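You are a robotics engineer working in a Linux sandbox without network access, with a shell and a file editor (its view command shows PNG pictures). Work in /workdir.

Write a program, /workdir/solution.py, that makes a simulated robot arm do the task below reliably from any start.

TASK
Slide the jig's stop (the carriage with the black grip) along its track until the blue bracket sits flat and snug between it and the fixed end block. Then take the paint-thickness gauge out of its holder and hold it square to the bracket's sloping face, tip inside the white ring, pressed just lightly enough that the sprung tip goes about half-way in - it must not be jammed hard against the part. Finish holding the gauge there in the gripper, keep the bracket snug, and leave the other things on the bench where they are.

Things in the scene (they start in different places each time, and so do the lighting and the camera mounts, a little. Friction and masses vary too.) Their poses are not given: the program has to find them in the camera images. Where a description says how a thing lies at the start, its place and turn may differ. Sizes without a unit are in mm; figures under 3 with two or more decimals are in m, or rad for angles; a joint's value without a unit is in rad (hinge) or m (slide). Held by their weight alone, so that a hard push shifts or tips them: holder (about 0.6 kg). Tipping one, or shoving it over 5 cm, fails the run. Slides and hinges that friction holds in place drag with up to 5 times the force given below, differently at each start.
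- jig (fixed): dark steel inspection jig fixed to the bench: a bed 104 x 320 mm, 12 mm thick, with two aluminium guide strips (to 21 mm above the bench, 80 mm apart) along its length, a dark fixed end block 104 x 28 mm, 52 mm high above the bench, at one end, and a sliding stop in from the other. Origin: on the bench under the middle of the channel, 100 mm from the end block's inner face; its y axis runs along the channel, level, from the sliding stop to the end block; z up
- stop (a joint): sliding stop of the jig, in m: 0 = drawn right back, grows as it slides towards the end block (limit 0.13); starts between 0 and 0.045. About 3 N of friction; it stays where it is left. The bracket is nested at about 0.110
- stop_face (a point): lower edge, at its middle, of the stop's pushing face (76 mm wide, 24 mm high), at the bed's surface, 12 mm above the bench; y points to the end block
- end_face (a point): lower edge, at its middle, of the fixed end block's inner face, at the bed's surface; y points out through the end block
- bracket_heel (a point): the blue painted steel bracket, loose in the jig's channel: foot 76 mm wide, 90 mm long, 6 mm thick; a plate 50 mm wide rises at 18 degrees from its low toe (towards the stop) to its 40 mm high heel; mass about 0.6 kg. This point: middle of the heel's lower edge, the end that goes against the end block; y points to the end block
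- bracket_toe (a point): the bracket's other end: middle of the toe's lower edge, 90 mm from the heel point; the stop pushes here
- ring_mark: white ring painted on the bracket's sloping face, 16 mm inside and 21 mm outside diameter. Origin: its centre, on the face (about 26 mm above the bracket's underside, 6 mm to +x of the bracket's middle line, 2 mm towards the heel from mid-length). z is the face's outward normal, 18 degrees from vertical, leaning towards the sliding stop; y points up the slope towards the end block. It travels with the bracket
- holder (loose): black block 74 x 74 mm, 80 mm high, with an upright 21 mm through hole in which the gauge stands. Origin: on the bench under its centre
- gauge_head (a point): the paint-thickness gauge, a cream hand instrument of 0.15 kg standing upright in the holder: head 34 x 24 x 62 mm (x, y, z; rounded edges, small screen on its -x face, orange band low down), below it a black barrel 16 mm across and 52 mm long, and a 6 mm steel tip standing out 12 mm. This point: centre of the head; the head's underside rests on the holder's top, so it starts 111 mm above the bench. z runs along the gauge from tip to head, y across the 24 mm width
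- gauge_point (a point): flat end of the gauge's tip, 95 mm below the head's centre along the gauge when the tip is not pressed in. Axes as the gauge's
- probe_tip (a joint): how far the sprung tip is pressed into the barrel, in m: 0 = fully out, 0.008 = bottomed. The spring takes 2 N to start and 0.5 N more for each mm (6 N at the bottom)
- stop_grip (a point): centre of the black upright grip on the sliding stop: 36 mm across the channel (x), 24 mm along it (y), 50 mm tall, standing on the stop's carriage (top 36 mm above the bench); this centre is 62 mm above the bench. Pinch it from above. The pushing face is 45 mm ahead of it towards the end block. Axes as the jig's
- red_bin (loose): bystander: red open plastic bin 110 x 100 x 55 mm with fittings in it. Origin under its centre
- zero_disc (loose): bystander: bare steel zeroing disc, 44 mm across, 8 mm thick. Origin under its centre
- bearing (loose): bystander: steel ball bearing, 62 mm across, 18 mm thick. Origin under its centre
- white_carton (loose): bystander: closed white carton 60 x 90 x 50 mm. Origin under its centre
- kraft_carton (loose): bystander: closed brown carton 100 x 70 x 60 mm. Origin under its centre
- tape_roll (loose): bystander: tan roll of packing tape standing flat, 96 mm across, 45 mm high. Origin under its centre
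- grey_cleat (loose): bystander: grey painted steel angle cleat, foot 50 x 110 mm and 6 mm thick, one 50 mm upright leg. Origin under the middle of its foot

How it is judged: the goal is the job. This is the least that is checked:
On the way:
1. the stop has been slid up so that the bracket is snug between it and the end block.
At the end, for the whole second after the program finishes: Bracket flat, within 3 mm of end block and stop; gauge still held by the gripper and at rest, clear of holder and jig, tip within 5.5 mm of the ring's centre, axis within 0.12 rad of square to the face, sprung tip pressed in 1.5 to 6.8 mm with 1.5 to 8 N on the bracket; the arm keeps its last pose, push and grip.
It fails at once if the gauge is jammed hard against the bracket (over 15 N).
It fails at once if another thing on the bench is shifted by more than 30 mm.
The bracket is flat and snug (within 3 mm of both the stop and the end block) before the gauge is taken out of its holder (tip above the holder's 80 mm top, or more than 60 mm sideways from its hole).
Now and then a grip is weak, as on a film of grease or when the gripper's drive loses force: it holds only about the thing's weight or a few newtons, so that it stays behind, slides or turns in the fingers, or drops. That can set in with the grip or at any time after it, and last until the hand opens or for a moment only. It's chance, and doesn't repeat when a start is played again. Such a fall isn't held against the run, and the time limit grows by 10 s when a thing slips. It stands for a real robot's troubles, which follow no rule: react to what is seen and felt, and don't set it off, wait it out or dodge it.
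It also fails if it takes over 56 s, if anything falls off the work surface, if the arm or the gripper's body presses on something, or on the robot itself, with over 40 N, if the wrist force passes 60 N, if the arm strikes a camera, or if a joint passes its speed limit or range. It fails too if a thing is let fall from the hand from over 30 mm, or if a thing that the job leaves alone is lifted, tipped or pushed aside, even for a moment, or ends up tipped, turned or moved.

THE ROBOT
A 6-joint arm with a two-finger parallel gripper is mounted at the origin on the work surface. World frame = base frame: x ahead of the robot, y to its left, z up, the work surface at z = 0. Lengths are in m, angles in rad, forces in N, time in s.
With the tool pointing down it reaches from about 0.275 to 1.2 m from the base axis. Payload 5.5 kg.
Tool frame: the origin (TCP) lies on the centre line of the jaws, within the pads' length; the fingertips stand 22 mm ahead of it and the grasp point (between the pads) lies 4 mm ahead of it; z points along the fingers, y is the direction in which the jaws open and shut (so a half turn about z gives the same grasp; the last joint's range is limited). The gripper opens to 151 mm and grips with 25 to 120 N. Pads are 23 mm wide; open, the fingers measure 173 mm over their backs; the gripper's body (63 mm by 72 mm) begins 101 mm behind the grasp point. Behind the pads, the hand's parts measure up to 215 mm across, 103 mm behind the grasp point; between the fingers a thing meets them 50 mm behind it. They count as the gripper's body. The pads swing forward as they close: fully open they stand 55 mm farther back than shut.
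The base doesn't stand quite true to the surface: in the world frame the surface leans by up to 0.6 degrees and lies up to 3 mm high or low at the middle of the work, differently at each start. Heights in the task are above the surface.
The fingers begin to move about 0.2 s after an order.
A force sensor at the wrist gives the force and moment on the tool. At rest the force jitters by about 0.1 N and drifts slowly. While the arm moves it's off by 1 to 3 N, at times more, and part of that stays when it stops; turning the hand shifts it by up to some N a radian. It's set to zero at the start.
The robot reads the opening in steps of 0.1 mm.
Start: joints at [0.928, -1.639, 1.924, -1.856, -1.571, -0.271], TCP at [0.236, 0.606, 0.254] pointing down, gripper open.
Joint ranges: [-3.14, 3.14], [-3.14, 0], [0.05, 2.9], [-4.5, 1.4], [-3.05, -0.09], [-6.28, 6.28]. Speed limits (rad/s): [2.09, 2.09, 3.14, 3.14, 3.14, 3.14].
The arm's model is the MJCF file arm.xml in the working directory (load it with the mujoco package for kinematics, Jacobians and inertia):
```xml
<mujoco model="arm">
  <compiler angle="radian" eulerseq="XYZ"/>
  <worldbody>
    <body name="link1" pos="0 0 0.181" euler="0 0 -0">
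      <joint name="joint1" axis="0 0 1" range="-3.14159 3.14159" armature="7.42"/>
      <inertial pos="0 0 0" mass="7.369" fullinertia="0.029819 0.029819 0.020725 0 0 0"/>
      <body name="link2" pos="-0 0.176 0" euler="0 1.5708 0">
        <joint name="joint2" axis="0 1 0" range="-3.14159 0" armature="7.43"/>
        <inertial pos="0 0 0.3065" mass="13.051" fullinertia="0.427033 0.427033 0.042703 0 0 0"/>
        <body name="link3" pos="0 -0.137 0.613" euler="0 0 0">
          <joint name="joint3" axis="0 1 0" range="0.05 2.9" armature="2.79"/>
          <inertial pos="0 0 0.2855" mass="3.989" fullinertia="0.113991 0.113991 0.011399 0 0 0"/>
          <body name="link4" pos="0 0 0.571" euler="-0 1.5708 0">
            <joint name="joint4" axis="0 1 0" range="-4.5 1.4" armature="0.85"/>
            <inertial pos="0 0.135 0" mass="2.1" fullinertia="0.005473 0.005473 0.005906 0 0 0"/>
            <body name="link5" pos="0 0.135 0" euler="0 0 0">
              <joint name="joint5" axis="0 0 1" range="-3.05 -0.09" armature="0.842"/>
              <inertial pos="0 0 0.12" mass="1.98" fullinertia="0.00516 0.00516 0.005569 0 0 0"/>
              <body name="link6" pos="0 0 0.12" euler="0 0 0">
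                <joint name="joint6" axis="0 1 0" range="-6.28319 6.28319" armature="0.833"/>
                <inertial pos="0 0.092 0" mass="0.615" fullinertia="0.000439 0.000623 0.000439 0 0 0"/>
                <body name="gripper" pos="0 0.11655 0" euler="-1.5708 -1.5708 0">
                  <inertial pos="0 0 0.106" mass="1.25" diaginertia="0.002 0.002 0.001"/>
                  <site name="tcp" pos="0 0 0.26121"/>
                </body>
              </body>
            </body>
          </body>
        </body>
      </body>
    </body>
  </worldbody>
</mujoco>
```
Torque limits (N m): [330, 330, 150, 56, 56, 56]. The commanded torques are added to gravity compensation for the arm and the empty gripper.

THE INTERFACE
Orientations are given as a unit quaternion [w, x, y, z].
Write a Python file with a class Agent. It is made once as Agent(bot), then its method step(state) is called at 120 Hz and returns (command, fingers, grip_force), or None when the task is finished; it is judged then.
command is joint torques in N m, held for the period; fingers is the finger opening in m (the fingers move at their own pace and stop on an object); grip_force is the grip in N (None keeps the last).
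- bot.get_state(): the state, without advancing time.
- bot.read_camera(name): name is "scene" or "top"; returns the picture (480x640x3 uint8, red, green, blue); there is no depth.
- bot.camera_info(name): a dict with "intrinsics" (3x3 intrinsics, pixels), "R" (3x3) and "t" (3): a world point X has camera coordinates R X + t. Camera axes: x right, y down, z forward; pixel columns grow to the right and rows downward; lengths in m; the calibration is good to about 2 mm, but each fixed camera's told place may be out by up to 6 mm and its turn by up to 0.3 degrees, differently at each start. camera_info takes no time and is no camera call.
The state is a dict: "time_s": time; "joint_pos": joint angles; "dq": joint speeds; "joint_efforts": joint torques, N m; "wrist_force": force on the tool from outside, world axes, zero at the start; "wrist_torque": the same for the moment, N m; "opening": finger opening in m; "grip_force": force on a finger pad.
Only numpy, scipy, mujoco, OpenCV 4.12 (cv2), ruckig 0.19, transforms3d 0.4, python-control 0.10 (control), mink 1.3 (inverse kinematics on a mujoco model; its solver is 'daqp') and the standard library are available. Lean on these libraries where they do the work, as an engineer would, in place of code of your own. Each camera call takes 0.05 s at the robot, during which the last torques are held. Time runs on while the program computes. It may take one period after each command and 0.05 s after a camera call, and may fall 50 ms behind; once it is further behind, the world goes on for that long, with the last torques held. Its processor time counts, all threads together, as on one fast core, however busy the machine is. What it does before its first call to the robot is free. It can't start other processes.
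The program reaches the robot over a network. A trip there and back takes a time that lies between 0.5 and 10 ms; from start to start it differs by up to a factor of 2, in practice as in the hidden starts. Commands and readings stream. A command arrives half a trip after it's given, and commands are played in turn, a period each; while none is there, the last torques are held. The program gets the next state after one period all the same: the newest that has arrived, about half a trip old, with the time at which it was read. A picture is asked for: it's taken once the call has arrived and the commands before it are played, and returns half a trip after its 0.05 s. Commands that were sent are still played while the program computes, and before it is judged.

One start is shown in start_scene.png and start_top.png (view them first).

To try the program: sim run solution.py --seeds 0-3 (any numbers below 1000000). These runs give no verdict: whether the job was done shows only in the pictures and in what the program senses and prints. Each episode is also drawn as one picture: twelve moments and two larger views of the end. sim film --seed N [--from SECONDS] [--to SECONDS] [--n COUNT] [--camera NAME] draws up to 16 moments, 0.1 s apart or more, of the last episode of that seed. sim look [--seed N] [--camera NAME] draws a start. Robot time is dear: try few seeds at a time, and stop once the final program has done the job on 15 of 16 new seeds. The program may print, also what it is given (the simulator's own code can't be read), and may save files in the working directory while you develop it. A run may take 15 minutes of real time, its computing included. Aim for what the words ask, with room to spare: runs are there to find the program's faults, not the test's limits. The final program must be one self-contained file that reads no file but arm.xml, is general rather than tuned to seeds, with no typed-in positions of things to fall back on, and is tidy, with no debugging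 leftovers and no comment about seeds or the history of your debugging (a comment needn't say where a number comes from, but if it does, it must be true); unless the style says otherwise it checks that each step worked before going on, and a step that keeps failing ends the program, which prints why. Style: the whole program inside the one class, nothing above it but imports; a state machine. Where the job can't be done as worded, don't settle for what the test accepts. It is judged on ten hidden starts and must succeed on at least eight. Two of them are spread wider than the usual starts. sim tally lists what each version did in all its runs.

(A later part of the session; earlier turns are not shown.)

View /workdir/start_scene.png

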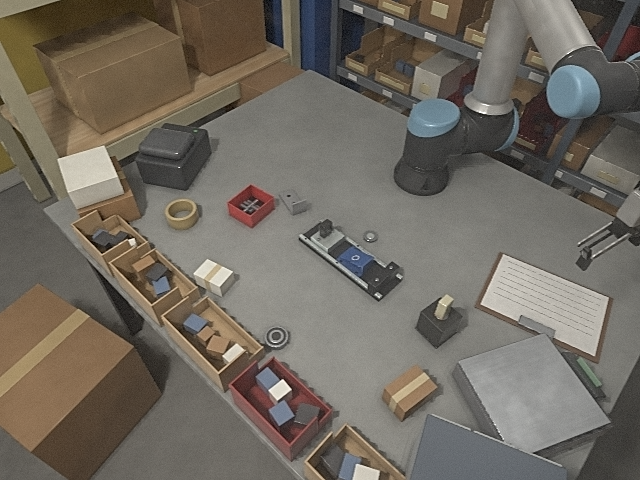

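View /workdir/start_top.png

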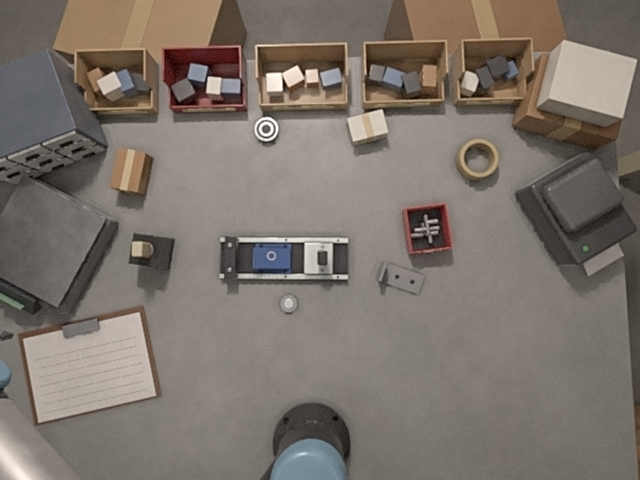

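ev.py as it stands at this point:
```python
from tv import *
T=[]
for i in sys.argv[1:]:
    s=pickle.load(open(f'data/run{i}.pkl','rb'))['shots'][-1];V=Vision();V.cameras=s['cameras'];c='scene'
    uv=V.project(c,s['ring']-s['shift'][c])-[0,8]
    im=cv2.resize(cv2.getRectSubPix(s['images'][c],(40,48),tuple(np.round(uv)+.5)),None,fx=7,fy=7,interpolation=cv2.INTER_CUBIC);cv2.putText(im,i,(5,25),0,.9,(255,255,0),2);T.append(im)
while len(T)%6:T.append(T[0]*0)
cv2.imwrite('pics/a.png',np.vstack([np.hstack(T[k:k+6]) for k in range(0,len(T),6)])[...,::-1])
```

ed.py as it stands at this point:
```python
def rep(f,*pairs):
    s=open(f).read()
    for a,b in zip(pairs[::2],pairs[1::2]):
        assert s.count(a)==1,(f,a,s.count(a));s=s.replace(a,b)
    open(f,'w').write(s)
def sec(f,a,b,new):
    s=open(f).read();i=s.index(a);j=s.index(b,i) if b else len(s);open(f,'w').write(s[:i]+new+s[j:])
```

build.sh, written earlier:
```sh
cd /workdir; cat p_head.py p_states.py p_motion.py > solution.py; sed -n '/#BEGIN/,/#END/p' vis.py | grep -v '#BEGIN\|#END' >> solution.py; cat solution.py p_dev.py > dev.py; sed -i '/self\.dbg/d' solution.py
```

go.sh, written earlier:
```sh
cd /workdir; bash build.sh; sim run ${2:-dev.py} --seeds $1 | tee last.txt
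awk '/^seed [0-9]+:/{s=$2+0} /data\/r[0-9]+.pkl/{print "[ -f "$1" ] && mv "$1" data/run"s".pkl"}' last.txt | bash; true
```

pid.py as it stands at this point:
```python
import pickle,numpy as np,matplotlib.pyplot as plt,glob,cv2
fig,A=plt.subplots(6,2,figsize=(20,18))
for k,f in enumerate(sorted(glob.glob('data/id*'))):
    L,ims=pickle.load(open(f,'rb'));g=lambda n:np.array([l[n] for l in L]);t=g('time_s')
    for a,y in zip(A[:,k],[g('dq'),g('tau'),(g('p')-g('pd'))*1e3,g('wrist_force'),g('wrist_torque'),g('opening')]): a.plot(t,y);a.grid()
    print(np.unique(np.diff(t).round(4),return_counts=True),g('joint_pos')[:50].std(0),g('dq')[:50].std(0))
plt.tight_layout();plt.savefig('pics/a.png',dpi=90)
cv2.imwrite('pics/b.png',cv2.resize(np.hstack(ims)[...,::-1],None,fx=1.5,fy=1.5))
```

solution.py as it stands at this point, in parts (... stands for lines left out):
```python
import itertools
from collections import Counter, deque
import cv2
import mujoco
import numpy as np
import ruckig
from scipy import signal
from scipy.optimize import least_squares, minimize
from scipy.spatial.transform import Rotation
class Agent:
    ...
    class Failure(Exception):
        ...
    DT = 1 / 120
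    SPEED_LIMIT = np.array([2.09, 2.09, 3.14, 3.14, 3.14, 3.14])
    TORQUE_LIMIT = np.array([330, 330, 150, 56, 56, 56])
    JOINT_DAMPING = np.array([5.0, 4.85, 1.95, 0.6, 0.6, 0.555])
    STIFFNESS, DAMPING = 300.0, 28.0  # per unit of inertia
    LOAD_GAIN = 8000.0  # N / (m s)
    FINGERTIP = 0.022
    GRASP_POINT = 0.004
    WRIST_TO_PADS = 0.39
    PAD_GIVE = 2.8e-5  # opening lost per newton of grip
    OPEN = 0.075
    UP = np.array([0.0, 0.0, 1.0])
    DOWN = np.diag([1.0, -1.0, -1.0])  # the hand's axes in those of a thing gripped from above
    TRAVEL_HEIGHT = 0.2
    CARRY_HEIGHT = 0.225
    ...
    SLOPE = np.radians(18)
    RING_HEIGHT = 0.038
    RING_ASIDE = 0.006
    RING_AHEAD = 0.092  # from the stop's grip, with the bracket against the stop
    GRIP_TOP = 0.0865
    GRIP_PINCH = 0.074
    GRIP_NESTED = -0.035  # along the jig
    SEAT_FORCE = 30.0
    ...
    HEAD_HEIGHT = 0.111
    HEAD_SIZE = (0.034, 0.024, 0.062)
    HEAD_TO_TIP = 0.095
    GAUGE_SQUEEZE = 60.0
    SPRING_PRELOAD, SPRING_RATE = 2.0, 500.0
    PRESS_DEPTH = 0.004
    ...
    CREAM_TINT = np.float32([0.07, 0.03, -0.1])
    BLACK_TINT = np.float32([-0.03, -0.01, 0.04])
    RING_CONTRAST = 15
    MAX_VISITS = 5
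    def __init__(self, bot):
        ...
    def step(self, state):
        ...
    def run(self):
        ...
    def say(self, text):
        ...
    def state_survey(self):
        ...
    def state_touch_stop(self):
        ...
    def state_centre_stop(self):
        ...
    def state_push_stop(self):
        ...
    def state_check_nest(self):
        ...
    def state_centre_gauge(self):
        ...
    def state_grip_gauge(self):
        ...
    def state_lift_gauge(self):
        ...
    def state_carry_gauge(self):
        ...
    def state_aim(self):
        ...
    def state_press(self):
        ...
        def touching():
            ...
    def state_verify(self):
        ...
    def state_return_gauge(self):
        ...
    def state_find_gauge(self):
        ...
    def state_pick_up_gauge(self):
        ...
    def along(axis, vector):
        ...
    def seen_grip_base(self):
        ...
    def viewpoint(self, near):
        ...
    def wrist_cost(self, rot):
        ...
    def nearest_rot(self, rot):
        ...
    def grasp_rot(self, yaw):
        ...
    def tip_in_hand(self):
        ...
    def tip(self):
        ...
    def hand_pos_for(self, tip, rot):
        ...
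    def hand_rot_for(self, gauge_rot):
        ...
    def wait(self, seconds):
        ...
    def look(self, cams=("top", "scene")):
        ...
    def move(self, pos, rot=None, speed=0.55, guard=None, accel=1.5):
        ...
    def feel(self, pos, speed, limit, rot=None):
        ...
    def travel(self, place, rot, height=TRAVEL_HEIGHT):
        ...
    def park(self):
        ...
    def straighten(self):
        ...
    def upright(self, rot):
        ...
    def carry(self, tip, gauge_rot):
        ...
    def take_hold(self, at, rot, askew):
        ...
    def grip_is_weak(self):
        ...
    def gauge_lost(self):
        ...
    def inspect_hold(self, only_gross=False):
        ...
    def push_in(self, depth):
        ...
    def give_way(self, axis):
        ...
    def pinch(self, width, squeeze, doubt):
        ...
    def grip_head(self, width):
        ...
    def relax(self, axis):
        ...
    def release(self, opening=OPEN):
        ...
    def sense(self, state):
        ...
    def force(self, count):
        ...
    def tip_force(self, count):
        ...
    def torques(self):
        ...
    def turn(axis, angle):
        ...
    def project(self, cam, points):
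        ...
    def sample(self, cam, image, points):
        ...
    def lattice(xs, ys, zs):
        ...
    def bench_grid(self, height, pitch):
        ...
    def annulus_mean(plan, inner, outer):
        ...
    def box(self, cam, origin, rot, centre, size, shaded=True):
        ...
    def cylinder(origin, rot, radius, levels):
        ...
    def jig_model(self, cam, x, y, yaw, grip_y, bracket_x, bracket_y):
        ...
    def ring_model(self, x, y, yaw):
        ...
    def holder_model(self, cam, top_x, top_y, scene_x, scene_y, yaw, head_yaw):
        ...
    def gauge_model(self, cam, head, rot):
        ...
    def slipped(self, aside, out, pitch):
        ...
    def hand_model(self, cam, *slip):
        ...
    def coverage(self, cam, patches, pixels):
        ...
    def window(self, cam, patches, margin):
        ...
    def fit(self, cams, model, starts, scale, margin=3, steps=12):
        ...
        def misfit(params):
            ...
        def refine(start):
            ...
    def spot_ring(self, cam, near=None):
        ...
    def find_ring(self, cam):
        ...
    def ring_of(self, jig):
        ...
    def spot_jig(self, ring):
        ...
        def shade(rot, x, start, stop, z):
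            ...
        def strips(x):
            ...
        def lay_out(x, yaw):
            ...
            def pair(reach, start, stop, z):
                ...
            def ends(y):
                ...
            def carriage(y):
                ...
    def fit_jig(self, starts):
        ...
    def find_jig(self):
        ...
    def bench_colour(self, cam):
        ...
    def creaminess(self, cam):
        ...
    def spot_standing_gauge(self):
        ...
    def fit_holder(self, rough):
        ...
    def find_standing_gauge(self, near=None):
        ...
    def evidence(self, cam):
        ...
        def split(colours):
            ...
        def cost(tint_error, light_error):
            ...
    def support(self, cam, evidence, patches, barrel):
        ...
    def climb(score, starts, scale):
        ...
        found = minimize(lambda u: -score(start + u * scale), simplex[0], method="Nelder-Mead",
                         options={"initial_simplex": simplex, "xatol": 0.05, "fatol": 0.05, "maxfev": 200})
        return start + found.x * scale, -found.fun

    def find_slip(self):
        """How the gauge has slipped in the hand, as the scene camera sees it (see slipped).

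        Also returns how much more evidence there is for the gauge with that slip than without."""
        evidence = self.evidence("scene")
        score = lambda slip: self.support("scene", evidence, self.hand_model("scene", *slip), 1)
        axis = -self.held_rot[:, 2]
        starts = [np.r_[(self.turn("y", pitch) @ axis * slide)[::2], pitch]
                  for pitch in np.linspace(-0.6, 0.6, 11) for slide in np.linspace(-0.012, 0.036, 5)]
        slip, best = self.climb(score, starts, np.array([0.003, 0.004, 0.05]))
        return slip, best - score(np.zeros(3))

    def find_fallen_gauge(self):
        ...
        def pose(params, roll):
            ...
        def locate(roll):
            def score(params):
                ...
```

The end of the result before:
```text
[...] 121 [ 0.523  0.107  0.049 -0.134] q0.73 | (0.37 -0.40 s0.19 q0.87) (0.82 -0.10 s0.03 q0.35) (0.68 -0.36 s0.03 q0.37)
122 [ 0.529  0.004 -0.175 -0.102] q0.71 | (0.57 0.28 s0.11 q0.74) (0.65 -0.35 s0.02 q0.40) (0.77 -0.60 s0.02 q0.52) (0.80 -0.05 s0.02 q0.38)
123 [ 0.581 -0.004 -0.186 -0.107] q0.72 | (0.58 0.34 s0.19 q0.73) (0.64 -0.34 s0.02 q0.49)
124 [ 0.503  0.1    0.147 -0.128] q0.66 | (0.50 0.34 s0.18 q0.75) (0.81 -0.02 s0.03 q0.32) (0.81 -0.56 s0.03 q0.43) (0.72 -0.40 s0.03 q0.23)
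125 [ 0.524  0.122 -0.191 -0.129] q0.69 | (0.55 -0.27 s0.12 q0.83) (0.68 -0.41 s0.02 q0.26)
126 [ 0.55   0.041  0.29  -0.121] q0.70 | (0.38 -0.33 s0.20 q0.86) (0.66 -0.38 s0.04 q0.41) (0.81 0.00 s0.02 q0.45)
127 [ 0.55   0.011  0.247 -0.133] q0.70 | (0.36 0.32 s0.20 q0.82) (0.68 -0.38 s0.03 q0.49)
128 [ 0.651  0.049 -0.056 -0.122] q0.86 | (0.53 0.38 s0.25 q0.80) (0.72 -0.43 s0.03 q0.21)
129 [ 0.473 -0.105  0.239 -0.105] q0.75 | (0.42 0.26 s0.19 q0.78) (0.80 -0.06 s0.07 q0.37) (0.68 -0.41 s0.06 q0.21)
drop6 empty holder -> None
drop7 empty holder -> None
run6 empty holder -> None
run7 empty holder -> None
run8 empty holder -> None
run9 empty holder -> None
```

```bash
cd /workdir; for s in 102 105 108 110; do bash go.sh $s | grep -v 'drawn\|^1 run'; done; python ev.py 102 105 108 110
```

View /workdir/pics/a.png

```text
seed 102: ran (32.57 s, 0.99 s of it while the program computed)
  peaks (forces smoothed over 0.04 s; joint_speed as a share of its limit): {'wrist_N': 29.9, 'joint_speed': 0.71}
  printed:
    [ 31.3 s] holding the gauge on the ring with 4.3 N
    data/r450100.pkl survey@0.0 touch_stop@0.2 centre_stop@5.3 push_stop@8.0 check_nest@14.1 centre_gauge@16.3 grip_gauge@19.7 lift_gauge@22.5 carry_gauge@23.8 aim@25.1 press@27.8 verify@30.6
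    ['w36.1 d-6.8 g26', 'w23.9 d4.3 g55', 'w34.2 d0.5 g26', 'w23.9 d0.1 g60', 'I(-0.4 0.0 -1.4) p-0.02 g4', 'I(-1.1 0.0 -0.6) p-0.04 g5', 'I(-0.6 0.0 5.6) p-0.03 g11']
    shift {'top': array([-7.3, -3.5, -2.5]), 'scene': array([ 0.2, -3.7, -2.5])} gripy -35.1 [ 6.9 92.1 38. ] contact 2.2 
seed 105: ran (32.69 s, 0.89 s of it while the program computed)
  peaks (forces smoothed over 0.04 s; joint_speed as a share of its limit): {'wrist_N': 28.57, 'joint_speed': 0.7}
  printed:
    [ 31.4 s] holding the gauge on the ring with 4.0 N
    data/r438.pkl survey@0.0 touch_stop@0.2 centre_stop@5.0 push_stop@7.7 check_nest@14.2 centre_gauge@16.3 grip_gauge@19.2 lift_gauge@21.9 carry_gauge@23.2 aim@24.8 press@27.5 verify@30.7
    ['w36.0 d-6.1 g26', 'w23.8 d7.4 g55', 'w34.2 d-0.9 g26', 'w23.9 d1.6 g60', 'I(-1.6 0.0 1.5) p-0.04 g3', 'I(-2.4 0.0 2.2) p-0.05 g4', 'I(-2.6 0.0 3.6) p-0.05 g9']
    shift {'top': array([-6.4, -7.6,  1.7]), 'scene': array([6.6, 4.5, 1.7])} gripy -35.4 [ 6.  91.9 38. ] contact -0.2 
seed 108: ran (32.89 s, 1.03 s of it while the program computed)
  peaks (forces smoothed over 0.04 s; joint_speed as a share of its limit): {'wrist_N': 31.67, 'joint_speed': 0.72}
  printed:
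    [ 31.6 s] holding the gauge on the ring with 4.1 N
    data/r18017.pkl survey@0.0 touch_stop@0.2 centre_stop@5.1 push_stop@7.8 check_nest@14.5 centre_gauge@16.8 grip_gauge@19.9 lift_gauge@22.7 carry_gauge@24.0 aim@25.2 press@28.0 verify@30.9
    ['w36.1 d-0.6 g29', 'w23.9 d-2.8 g55', 'w34.2 d-1.2 g25', 'w23.9 d-0.2 g60', 'I(-1.5 0.0 0.7) p-0.04 g4', 'I(-2.6 0.0 0.0) p-0.05 g5', 'I(-3.7 0.0 3.9) p-0.06 g10']
    shift {'top': array([-0.6,  3.2,  2.6]), 'scene': array([9.5, 5.5, 2.6])} gripy -34.6 [ 5.4 91.8 38. ] contact 1.5 
seed 110: ran (33.63 s, 1.38 s of it while the program computed)
  peaks (forces smoothed over 0.04 s; joint_speed as a share of its limit): {'wrist_N': 31.56, 'joint_speed': 0.7}
  printed:
    [ 32.3 s] holding the gauge on the ring with 3.9 N
    data/r403026.pkl survey@0.0 touch_stop@0.2 centre_stop@5.4 push_stop@8.1 check_nest@15.1 centre_gauge@17.3 grip_gauge@20.6 lift_gauge@23.3 carry_gauge@24.6 aim@25.8 press@28.5 verify@31.7
    ['w36.1 d7.6 g30', 'w23.9 d-1.3 g56', 'w34.2 d-1.2 g26', 'w23.9 d-0.1 g60', 'I(0.6 0.0 -0.7) p0.01 g0', 'I(-0.6 0.0 -0.8) p-0.01 g0', 'I(-2.1 0.0 3.2) p-0.02 g3']
    shift {'top': array([7.6, 1.5, 0.5]), 'scene': array([-3. , -1.2,  0.5])} gripy -36.7 [ 6.1 92.  38. ] contact 0.2
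```

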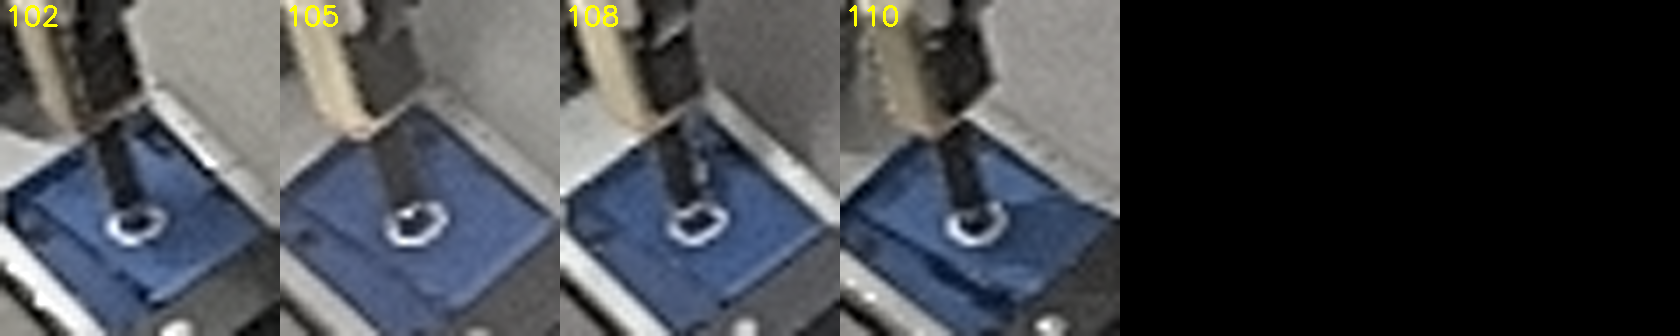

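```bash
cd /workdir; python - <<'E'
from ed import *
rep('vis.py','return slip, best - score(np.zeros(3))','return slip, best - max(score(np.r_[axis[::2] * slide, 0]) for slide in np.linspace(-0.005, 0.005, 5))',
'''Also returns how much more evidence there is for the gauge with that slip than without.''','''Also returns how much more evidence there is for that slip than for none. A few
        millimetres along the gauge count as none, since the tip's touch settles those.''')
E
bash build.sh; wc -l solution.py; awk 'length>112' solution.py; grep -n -i 'dbg\|seed\|debug' solution.py; python -m pyflakes solution.py 2>&1 | head; for n in $(grep -oP '^    (def \K\w+|\K[A-Z_]+(?= =))' solution.py | grep -v '^state_'); do [ $(grep -c "\b$n\b" solution.py) -lt 2 ] && echo unused $n; done; sed -n '100,395p' solution.py
```

```text
1027 solution.py
unused __init__
        return self.torques(), self.fingers, self.squeeze

    def run(self):
        name = "survey"
        try:
            while name != "done":
                self.visits[name] += 1
                if self.visits[name] > self.MAX_VISITS:
                    raise self.Failure("the step keeps failing")
                name = yield from getattr(self, "state_" + name)()
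        except self.Failure as reason:
            self.say(f"giving up in {name}: {reason}")

    def say(self, text):
        print(f"[{self.state['time_s']:5.1f} s] {text}")

    # ------------------------------------------------------------------ states

    def state_survey(self):
        """Finds the jig, its stop and the gauge while the arm is out of the way."""
        yield from self.look()
        self.jig = self.find_jig()
        self.gauge_seen = self.find_standing_gauge()
        if self.jig is None or self.gauge_seen is None:
            self.say("can't find the " + ("jig" if self.jig is None else "gauge"))
            return "survey"
        self.backdrops = dict(self.images)
        self.jig_rot = self.turn("z", self.jig[2])
        self.grip_base = self.seen_grip_base()
        return "touch_stop"

    def state_touch_stop(self):
        """Touches the top of the stop's grip with shut fingers, for the jig's true height."""
        self.fingers = 0.0
        contact = self.grip_base + (self.GRIP_TOP + self.FINGERTIP) * self.UP
        yield from self.travel(contact, self.grasp_rot(self.jig[2] + np.pi / 2))
        early = yield from self.feel(contact + 0.009 * self.UP, 0.2, 15)
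        if early or not (yield from self.feel(contact - 0.01 * self.UP, 0.012, 3)):
            raise self.Failure("the stop's grip isn't where it was seen")
        self.grip_base[2] = self.pos[2] - self.FINGERTIP - self.GRIP_TOP
        self.fingers = self.OPEN
        yield from self.move(self.pos + 0.005 * self.UP)
        return "centre_stop"

    def state_centre_stop(self):
        """Pinches the grip across the channel, for the channel's true middle line."""
        yield from self.release()
        if (yield from self.feel(self.grip_base + self.GRIP_PINCH * self.UP, 0.1, 12)):
            raise self.Failure("the fingers met something beside the stop's grip")
        width = yield from self.pinch(0.036, 25, 0.012)
        if abs(width - 0.036) > 0.003:
            self.say(f"the stop's grip feels {width * 1e3:.1f} mm wide")
            return "centre_stop"
        self.grip_base += self.along(self.jig_rot[:, 0], self.pos - self.grip_base)
        return "push_stop"

    def state_push_stop(self):
        """Grips the stop from front and back and slides it until the bracket is seated."""
        ahead = self.jig_rot[:, 1]
        yield from self.release()
        yield from self.move(self.grip_base + self.GRIP_PINCH * self.UP, self.grasp_rot(self.jig[2]))
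        width = yield from self.pinch(0.024, 55, 0.008)
        if abs(width - 0.024) > 0.003:
            self.say(f"the stop's grip feels {width * 1e3:.1f} mm thick")
            return "push_stop"

        zero, start = self.force(12), self.ref_pos
        stroke = self.GRIP_NESTED - self.jig[3]
        resisted = lambda: (zero - self.force(4)) @ ahead > self.SEAT_FORCE
        gave_way = lambda: self.state["opening"] > width + 0.004
        guard = lambda: resisted() or gave_way() or np.linalg.norm(self.force(4) - zero) > 42
        self.load_axes = np.outer(ahead, ahead)
        self.free_twists = np.vstack([self.free_twists, np.r_[ahead, 0, 0, 0]])
        if stroke > 0.02:
            yield from self.move(start + (stroke - 0.008) * ahead, speed=0.045, guard=guard)
        stopped = yield from self.move(start + (stroke + 0.035) * ahead, speed=0.015, guard=guard)
        slipped = gave_way()
        yield from self.relax(ahead)
        self.grip_base += self.along(ahead, self.pos - self.grip_base)
        self.seated = stopped and not slipped
        yield from self.release()
        return "check_nest"

    def state_check_nest(self):
        """Sees that the bracket is snug, places the ring and ties both cameras to the arm."""
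        head, yaw = self.gauge_seen
        if self.visits["check_nest"] == 1:
            yield from self.travel(self.viewpoint(head), self.grasp_rot(yaw + np.pi / 2))
        else:
            yield from self.park()
        yield from self.look()
        pushed = self.jig_rot[:, 1] @ (self.grip_base - self.seen_grip_base()) + self.jig[3]
        jig = self.fit_jig([np.r_[self.jig[:3], grip_y, 0, max(grip_y + 0.09, self.jig[5])]
                            for grip_y in (self.GRIP_NESTED, pushed)])
        if jig is not None:
            self.jig = jig
        rings = {cam: self.find_ring(cam) for cam in self.cameras}
        if jig is None or any(ring is None for ring in rings.values()):
            self.say("can't see the bracket in the jig")
            return "check_nest"
        offset = self.jig_rot.T @ (rings["top"] - self.seen_grip_base())
        gap = max(self.GRIP_NESTED - jig[3], offset[1] - self.RING_AHEAD)
        # The picture is good to about 2 mm, so a seat that was felt twice outweighs a small gap.
        if not self.seated or gap > (0.0025 if self.visits["push_stop"] == 1 else 0.004):
            self.say(f"the bracket isn't surely seated; the gap looks like {gap * 1e3:.1f} mm")
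            yield from self.travel(self.grip_base, self.grasp_rot(self.jig[2]))
            return "push_stop"

        aside = np.clip(offset[0], self.RING_ASIDE - 0.002, self.RING_ASIDE + 0.002)
        self.ring = self.grip_base + self.jig_rot @ (aside, self.RING_AHEAD, self.RING_HEIGHT)
        self.face_rot = self.jig_rot @ self.turn("x", self.SLOPE)
        self.normal = self.face_rot[:, 2]
        for cam, seen in rings.items():
            self.shift[cam] = self.ring - seen
            pixels, colours = self.window(cam, self.jig_model(cam, *jig), 8)
            self.backdrops[cam][tuple(np.int32(pixels[::-1]))] = colours
        self.home, self.home_yaw = head + self.shift["top"], yaw
        return "centre_gauge"

    def state_centre_gauge(self):
        """Pinches the head's narrow faces, so that the grip will lie on the gauge's axis."""
        yield from self.release()
        yield from self.travel(self.home, self.grasp_rot(self.home_yaw + np.pi / 2))
        if (yield from self.feel(self.home + self.GRASP_POINT * self.UP, 0.12, 8)):
            self.say("the fingers met something on the way down to the gauge")
            return "find_gauge"
        width = yield from self.pinch(self.HEAD_SIZE[0], 25, 0.006)
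        if abs(width - self.HEAD_SIZE[1]) < 0.003:
            self.say("the gauge stands a quarter turn from how it looked")
            self.home_yaw += np.pi / 2
            return "centre_gauge"
        if abs(width - self.HEAD_SIZE[0]) > 0.004:
            self.say(f"the gauge's head feels {width * 1e3:.1f} mm long")
            return "find_gauge"
        return "grip_gauge"

    def state_grip_gauge(self):
        """Grips the head by its wide faces."""
        yield from self.release()
        yield from self.move(self.ref_pos, self.grasp_rot(self.home_yaw))
        width = yield from self.grip_head(self.HEAD_SIZE[1])
        if abs(width - self.HEAD_SIZE[1]) > 0.003:
            self.say(f"the gauge's head feels {width * 1e3:.1f} mm wide")
            return "find_gauge"
        self.home[:2] = self.pos[:2]
        self.take_hold(np.array([0, 0, self.GRASP_POINT]), self.DOWN, askew=False)
        return "lift_gauge"

    def state_lift_gauge(self):
        """Raises the gauge straight up, clear of everything."""
        stopped = yield from self.feel(np.r_[self.ref_pos[:2], self.CARRY_HEIGHT], 0.12, 10)
        if self.gauge_lost():
            return "find_gauge"
        if stopped:
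            raise self.Failure("the gauge is caught on something")
        if self.grip_is_weak() and not self.held_askew:
            self.say("the grip on the gauge has weakened")
            return "return_gauge"
        return "carry_gauge"

    def state_carry_gauge(self):
        """Brings the gauge onto the ring's axis, well above it."""
        yield from self.carry(self.ring + 0.09 * self.normal, self.face_rot)
        return "find_gauge" if self.gauge_lost() else "aim"

    def state_aim(self):
        """Closes in on the ring, seeing on the way whether the gauge has moved in the fingers."""
        for standoff, inspect in ((0.028, True), (0.012, True), (0.009, False)):
            rot = self.hand_rot_for(self.face_rot)
            goal = self.hand_pos_for(self.ring + standoff * self.normal, rot)
            touched = yield from self.feel(goal, 0.06, 4, rot)
            if self.gauge_lost():
                return "find_gauge"
            if touched:
                self.say("the gauge touched something early")
                self.hold_is_sure = False
                yield from self.move(self.ref_pos + 0.018 * self.normal)
            if inspect or touched:
                yield from self.inspect_hold()
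            if touched:
                return "aim"
        return "press"

    def state_press(self):
        """Creeps on until the tip's spring is felt, then presses the tip half-way in."""
        self.load_axes = np.outer(self.normal, self.normal)
        yield from self.wait(0.4)
        self.force_zero = self.force(30)
        heights = deque(maxlen=5)  # reaches back by the lag of the averaged force

        def touching():
            heights.append(self.pos @ self.normal)
            return self.tip_force(8) > 0.6 * self.SPRING_PRELOAD or self.gauge_lost()

        touched = yield from self.move(self.ref_pos - 0.024 * self.normal, speed=0.006, guard=touching)
        if self.gauge_lost():
            return "find_gauge"
        if not touched:
            self.say("the tip didn't reach the face")
            self.hold_is_sure = False
            return "aim"
        sunk = heights[0] - self.pos @ self.normal
        excess = (self.tip() - self.ring) @ self.normal + sunk
        self.held_at = self.held_at - excess * self.held_rot[:, 2]
        yield from self.push_in(self.ref_pos @ self.normal - heights[0] + self.PRESS_DEPTH)
        return "verify"

    def state_verify(self):
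        """Checks the spring's force and the gauge's pose before finishing."""
        wanted = self.SPRING_PRELOAD + self.SPRING_RATE * self.PRESS_DEPTH
        for _ in range(3):
            slipped = yield from self.inspect_hold(only_gross=True)
            yield from self.wait(0.45)
            force = self.tip_force(30)
            if self.gauge_lost():
                return "find_gauge"
            if slipped or force < 0.5 * self.SPRING_PRELOAD:
                yield from self.move(self.ref_pos + 0.02 * self.normal, speed=0.05, accel=0.5)
                return "aim"
            if abs(force - wanted) < 0.5:
                self.say(f"holding the gauge on the ring with {force:.1f} N")
                return "done"
            self.say(f"the tip presses with {force:.1f} N; correcting")
            yield from self.push_in(np.clip((wanted - force) / self.SPRING_RATE, -0.003, 0.003))
            if self.tip_force(30) < min(force + 0.3, wanted - 0.5):
                break
        self.say("the grip doesn't hold the push")
        yield from self.move(self.ref_pos + 0.095 * self.normal, accel=0.6, guard=self.gauge_lost)
        return "return_gauge"

    def state_return_gauge(self):
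        """Stands the gauge in its holder again, for a fresh grip."""
        self.load, self.load_axes = self.along(self.UP, self.load), np.outer(self.UP, self.UP)
        seat = self.home - self.HEAD_TO_TIP * self.UP
        yield from self.carry(seat + 0.105 * self.UP, self.turn("z", self.home_yaw))
        rot = self.ref_rot
        across = np.cross(rot[:, 1], self.UP)
        for aside in (0, 0.003, -0.003, 0.006, -0.006):
            bottom = self.hand_pos_for(seat + aside * across, rot)
            yield from self.move(bottom + 0.078 * self.UP, guard=self.gauge_lost)
            blocked = yield from self.feel(bottom + 0.04 * self.UP, 0.03, 3)
            if not blocked and not (yield from self.feel(bottom + 0.012 * self.UP, 0.05, 4)):
                yield from self.feel(bottom, 0.02, 3)
            if self.gauge_lost():
                return "find_gauge"
            if not blocked:
                self.home_yaw = Rotation.from_matrix(rot @ self.held_rot).as_euler("ZYX")[0]
                return "centre_gauge"
            yield from self.move(bottom + 0.078 * self.UP)
        raise self.Failure("the gauge doesn't go into its holder")

    def state_find_gauge(self):
        """Gets out of the cameras' way and looks for the gauge, in its holder or fallen."""
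        if self.gauge_lost():
            self.say("the gauge slipped out of the fingers")
        yield from self.release()
        yield from self.park()
        yield from self.look()
        standing = self.find_standing_gauge(self.home)
        if standing is not None:
            self.home, self.home_yaw = standing[0] + self.shift["top"], standing[1]
            return "centre_gauge"
        self.fallen = self.find_fallen_gauge()
        if self.fallen is None:
            self.say("can't find the gauge")
            return "find_gauge"
        return "pick_up_gauge"

    def state_pick_up_gauge(self):
        """Grips the fallen gauge's head, the hand leaning to its top as far as the arm allows."""
        head, lying = self.fallen
        heading = np.arctan2(lying[1, 2], lying[0, 2])
        back = self.turn("z", heading)[:, 0]
        for lean in np.radians([40, 32, 25]):
            approach = -np.sin(lean) * back - np.cos(lean) * self.UP
            if np.linalg.norm((head - self.WRIST_TO_PADS * approach)[:2]) > 0.3:
                break
        else:
            raise self.Failure("the gauge lies too close to the robot's base")
        upright = self.grasp_rot(heading)
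        rot = np.column_stack([np.cross(upright[:, 1], approach), upright[:, 1], approach])
        goal = head - 0.014 * approach
        self.fingers = 0.058
        yield from self.travel(goal, upright)
        yield from self.move(goal + 0.11 * self.UP, rot)
        if (yield from self.feel(goal + 0.012 * self.UP, 0.08, 5)):
            yield from self.move(self.ref_pos + 0.03 * self.UP)
            raise self.Failure("something is in the way of the fallen gauge")
        touched = yield from self.feel(goal - 0.004 * self.UP, 0.015, 3)
        # The pads swing forward as they close, so they need room under them.
        yield from self.move(self.pos + (0.005 if touched else 0.004) * self.UP)
        width = yield from self.grip_head(self.HEAD_SIZE[0])
        errors = np.abs(width - np.array(self.HEAD_SIZE[:2]))
        if errors.min() > 0.003:
            self.say(f"the fallen gauge feels {width * 1e3:.1f} mm wide")
            return "find_gauge"
```

```bash
cd /workdir; python - <<'E'
from ed import *
rep('p_states.py','''something early")
                self.hold_is_sure = False
''','''something early")
''')
E
bash build.sh; md5sum solution.py; sim run solution.py --seeds 2000-2007 | tee final1.txt | grep -v 'drawn\|printed'
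```

```text
7c4482f108446581b9a81a24ffcc8395  solution.py
seed 2000: ran (32.49 s, 0.66 s of it while the program computed)
  peaks (forces smoothed over 0.04 s; joint_speed as a share of its limit): {'wrist_N': 29.4, 'joint_speed': 0.7}
    [ 31.2 s] holding the gauge on the ring with 4.0 N
seed 2001: ran (33.67 s, 0.74 s of it while the program computed)
  peaks (forces smoothed over 0.04 s; joint_speed as a share of its limit): {'wrist_N': 30.23, 'joint_speed': 0.7}
    [ 32.4 s] holding the gauge on the ring with 3.9 N
seed 2002: ran (32.12 s, 0.97 s of it while the program computed)
  peaks (forces smoothed over 0.04 s; joint_speed as a share of its limit): {'wrist_N': 31.65, 'joint_speed': 0.7}
    [ 30.8 s] holding the gauge on the ring with 4.2 N
seed 2003: ran (33.48 s, 0.82 s of it while the program computed)
  peaks (forces smoothed over 0.04 s; joint_speed as a share of its limit): {'wrist_N': 29.89, 'joint_speed': 0.7}
    [ 32.2 s] holding the gauge on the ring with 4.2 N
seed 2004: ran (32.22 s, 0.72 s of it while the program computed)
  peaks (forces smoothed over 0.04 s; joint_speed as a share of its limit): {'wrist_N': 30.59, 'joint_speed': 0.7}
    [ 30.9 s] holding the gauge on the ring with 4.1 N
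seed 2005: ran (33.57 s, 1.04 s of it while the program computed)
  peaks (forces smoothed over 0.04 s; joint_speed as a share of its limit): {'wrist_N': 30.13, 'joint_speed': 0.7}
    [ 32.3 s] holding the gauge on the ring with 4.0 N
seed 2006: ran (32.44 s, 0.75 s of it while the program computed)
  peaks (forces smoothed over 0.04 s; joint_speed as a share of its limit): {'wrist_N': 30.62, 'joint_speed': 0.7}
    [ 31.1 s] holding the gauge on the ring with 4.1 N
seed 2007: ran (32.91 s, 0.8 s of it while the program computed)
  peaks (forces smoothed over 0.04 s; joint_speed as a share of its limit): {'wrist_N': 30.63, 'joint_speed': 0.7}
    [ 31.6 s] holding the gauge on the ring with 4.0 N
8 run
```

```bash
cd /workdir; sim run solution.py --seeds 2008-2015 | tee final2.txt | grep -v 'drawn\|printed'
cat > fe.py <<'E'
import cv2,numpy as np,re
T=[];D=[]
for s,p in re.findall(r'seed (\d+) drawn, picture: (\S+)',open('final1.txt').read()+open('final2.txt').read()):
    f=cv2.imread(p);im=f[675:,600:];x=np.float32(im);b=cv2.blur(np.float32((x[...,0]-x[...,2])>28),(21,21));m=np.zeros_like(b);m[170:320,220:400]=1
    v,u=np.unravel_index((b*m).argmax(),b.shape)
    c=cv2.resize(im[v-45:v+30,u-40:u+35],None,fx=5,fy=5,interpolation=cv2.INTER_CUBIC);cv2.putText(c,s,(5,25),0,.8,(0,255,255),2);T.append(c)
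    D.append(cv2.resize(np.uint8(np.clip(128+2*(np.float32(f[450:675,900:])-f[:225,:300]),0,255))[50:,30:260],(375,285)))
g=lambda T:np.vstack([np.hstack(T[k:k+4]) for k in range(0,16,4)])
cv2.imwrite('pics/a.png',g(T));cv2.imwrite('pics/b.png',g(D))
E
python fe.py
```

View /workdir/pics/a.png

View /workdir/pics/b.png

```text
seed 2008: ran (35.44 s, 0.77 s of it while the program computed)
  peaks (forces smoothed over 0.04 s; joint_speed as a share of its limit): {'wrist_N': 32.0, 'joint_speed': 0.7}
    [ 23.3 s] the grip on the gauge is only 15 N
    [ 34.1 s] holding the gauge on the ring with 4.1 N
seed 2009: ran (32.75 s, 0.73 s of it while the program computed)
  peaks (forces smoothed over 0.04 s; joint_speed as a share of its limit): {'wrist_N': 30.71, 'joint_speed': 0.7}
    [ 31.4 s] holding the gauge on the ring with 4.0 N
seed 2010: ran (32.85 s, 0.86 s of it while the program computed)
  peaks (forces smoothed over 0.04 s; joint_speed as a share of its limit): {'wrist_N': 29.54, 'joint_speed': 0.7}
    [ 31.5 s] holding the gauge on the ring with 4.2 N
seed 2011: ran (33.72 s, 0.9 s of it while the program computed)
  peaks (forces smoothed over 0.04 s; joint_speed as a share of its limit): {'wrist_N': 29.94, 'joint_speed': 0.72}
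    [ 32.4 s] holding the gauge on the ring with 4.1 N
seed 2012: ran (33.5 s, 0.58 s of it while the program computed)
  peaks (forces smoothed over 0.04 s; joint_speed as a share of its limit): {'wrist_N': 29.64, 'joint_speed': 0.7}
    [ 32.2 s] holding the gauge on the ring with 4.1 N
seed 2013: ran (30.58 s, 0.81 s of it while the program computed)
  peaks (forces smoothed over 0.04 s; joint_speed as a share of its limit): {'wrist_N': 36.42, 'joint_speed': 0.7}
    [ 29.3 s] holding the gauge on the ring with 4.0 N
seed 2014: ran (32.77 s, 0.82 s of it while the program computed)
  peaks (forces smoothed over 0.04 s; joint_speed as a share of its limit): {'wrist_N': 32.55, 'joint_speed': 0.7}
    [ 31.5 s] holding the gauge on the ring with 4.0 N
seed 2015: ran (33.26 s, 0.85 s of it while the program computed)
  peaks (forces smoothed over 0.04 s; joint_speed as a share of its limit): {'wrist_N': 35.05, 'joint_speed': 0.7}
    [ 31.9 s] holding the gauge on the ring with 3.9 N
8 run
```

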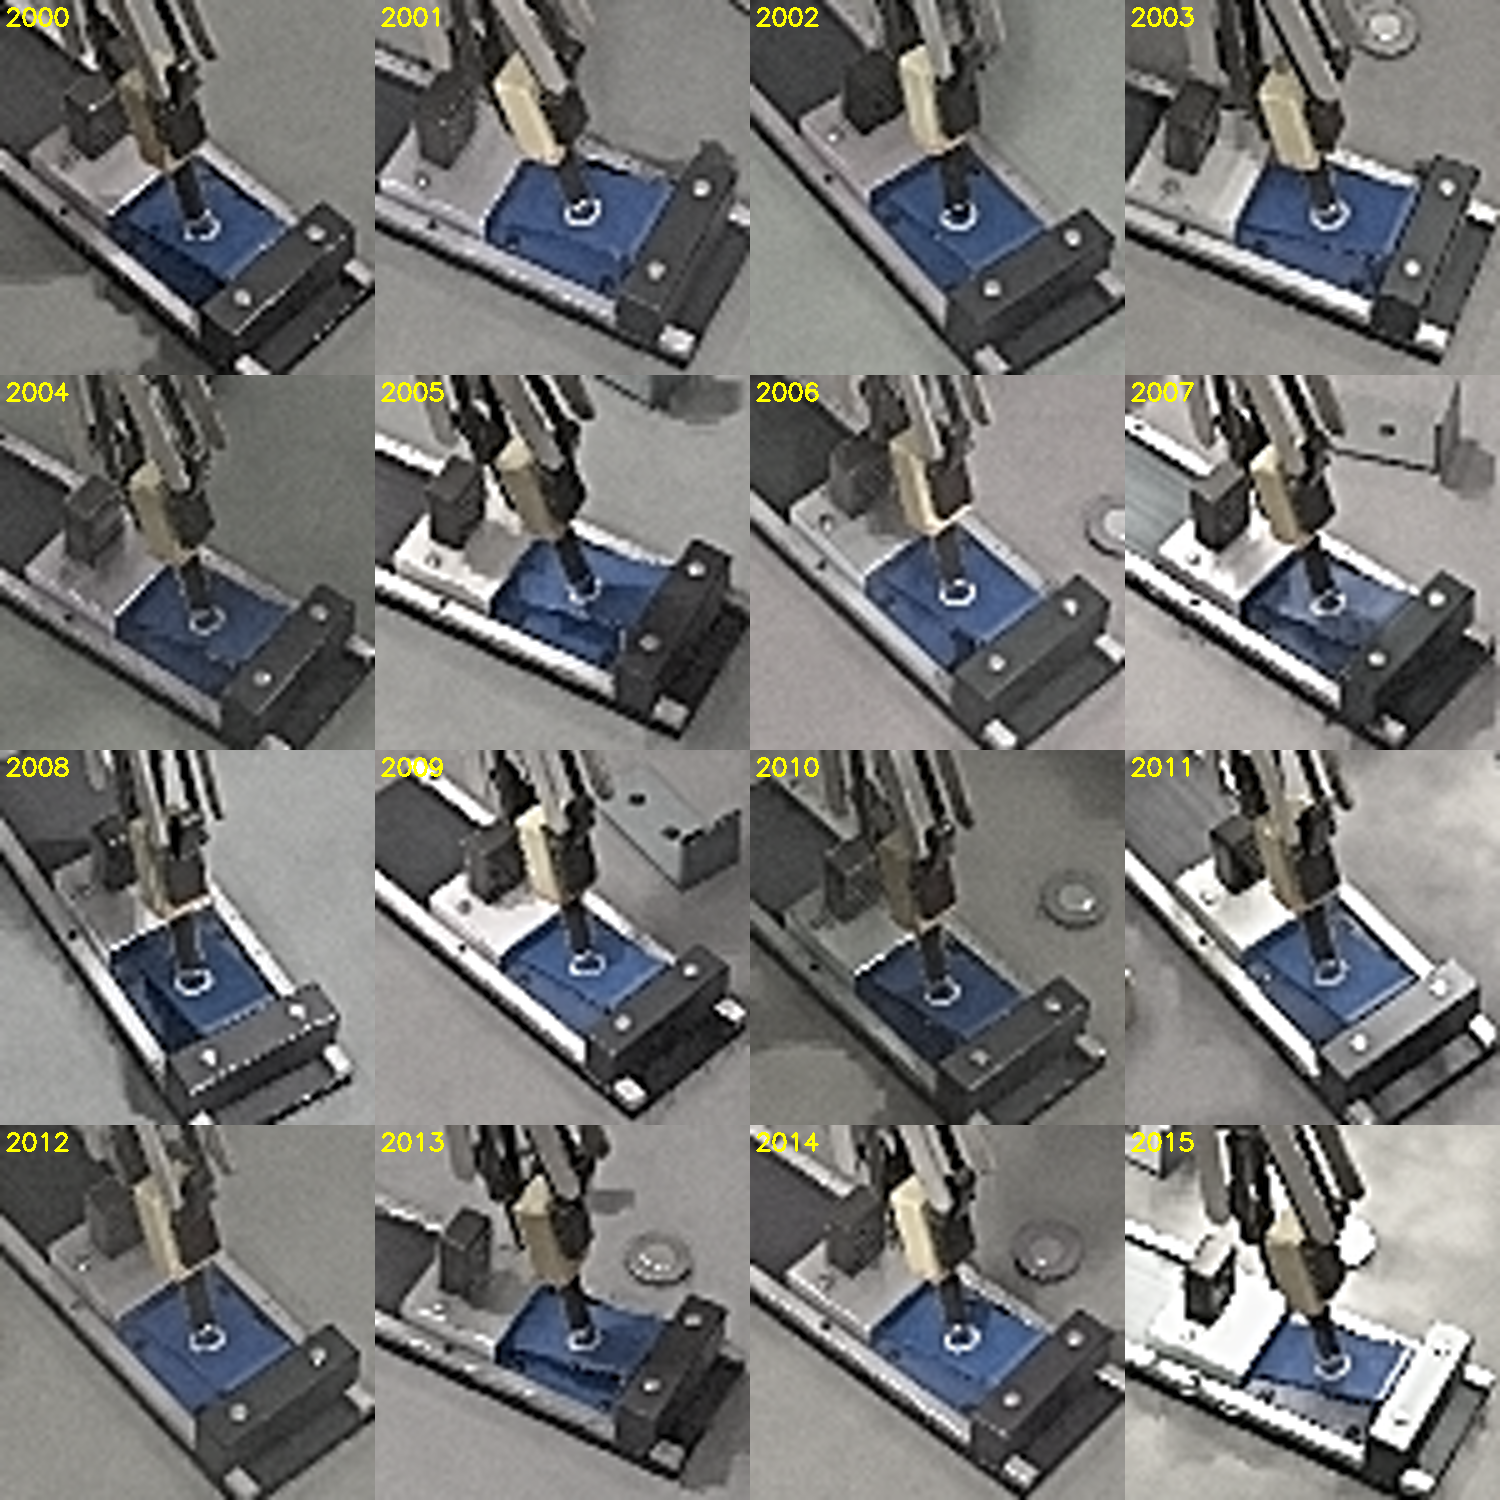

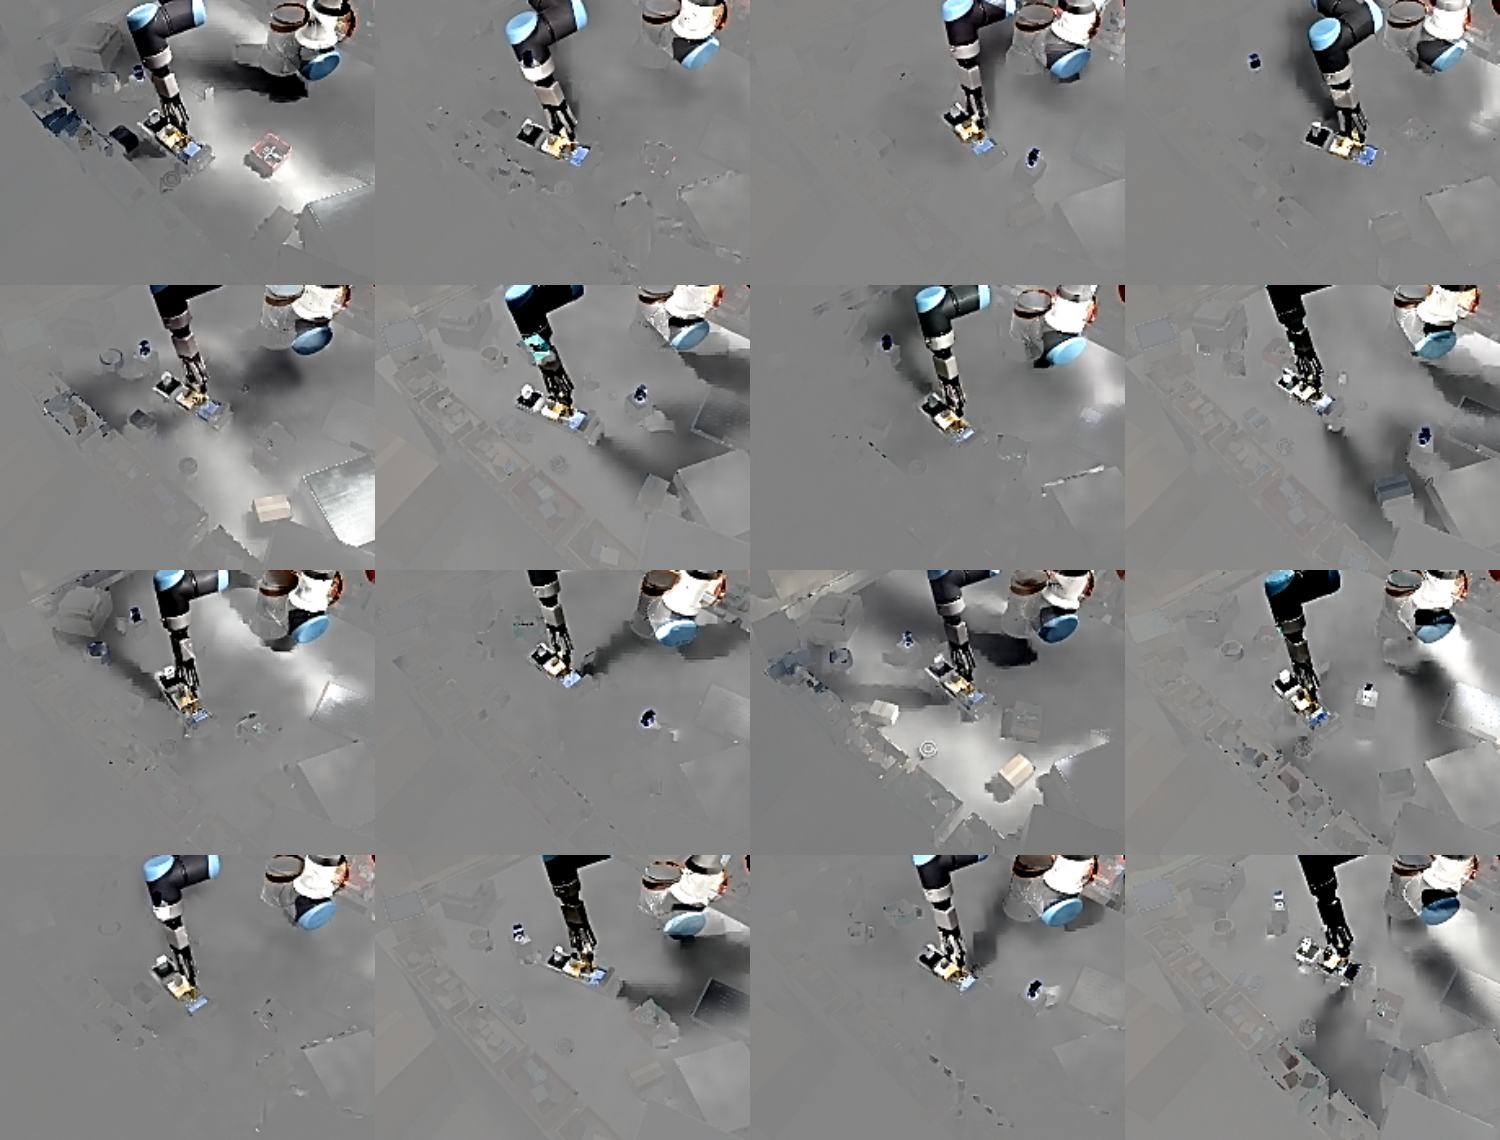

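```bash
cd /workdir; md5sum solution.py; grep -n '^[^ ]' solution.py; grep -nE 'open\(|pickle|dbg|seed' solution.py; mkdir -p scratch; for f in *.py *.sh *.txt; do [ $f != solution.py ] && mv $f scratch/; done; mv data scratch/; ls; sim tally
```

```text
7c4482f108446581b9a81a24ffcc8395  solution.py
1:import itertools
2:from collections import Counter, deque
4:import cv2
5:import mujoco
6:import numpy as np
7:import ruckig
8:from scipy import signal
9:from scipy.optimize import least_squares, minimize
10:from scipy.spatial.transform import Rotation
13:class Agent:
arm.xml
pics
scratch
solution.py
start_scene.png
start_top.png
versions 1-1: 12 runs
version 2, ident.py: 2 runs, on seeds 0-1; peak wrist force 4 N, highest fall 0 mm, largest shift of a thing to be left alone 0 mm
version 3, dev.py: 1 runs, on seeds 0; peak wrist force 62 N, highest fall 0 mm, largest shift of a thing to be left alone 0 mm
version 4, dev.py: 1 runs, on seeds 0; peak wrist force 46 N, highest fall 0 mm, largest shift of a thing to be left alone 0 mm
version 5, dev.py: 1 runs, on seeds 0; peak wrist force 32 N, highest fall 0 mm, largest shift of a thing to be left alone 0 mm
version 6, dev.py: 8 runs, on seeds 1-8; peak wrist force 33 N, highest fall 0 mm, largest shift of a thing to be left alone 0 mm
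version 7, dev.py: 6 runs, on seeds 9-14; peak wrist force 32 N, highest fall 0 mm, largest shift of a thing to be left alone 0 mm
version 8, dev_crook.py: 2 runs, on seeds 12-13; peak wrist force 31 N, highest fall 0 mm, largest shift of a thing to be left alone 0 mm
version 9, dev_drop.py: 2 runs, on seeds 6-7; peak wrist force 31 N, highest fall 36 mm, largest shift of a thing to be left alone 0 mm
version 10, dev_drop.py: 4 runs, on seeds 6-9; peak wrist force 31 N, highest fall 41 mm, largest shift of a thing to be left alone 0 mm
version 11, cap.py: 30 runs, on seeds 100-129; peak wrist force 0 N, highest fall 0 mm, largest shift of a thing to be left alone 0 mm
version 12, dev.py: 4 runs, on seeds 102,105,108,110; peak wrist force 32 N, highest fall 0 mm, largest shift of a thing to be left alone 0 mm
version 13, solution.py as it stands: 16 runs, on seeds 2000-2015; peak wrist force 36 N, highest fall 0 mm, largest shift of a thing to be left alone 0 mm
```

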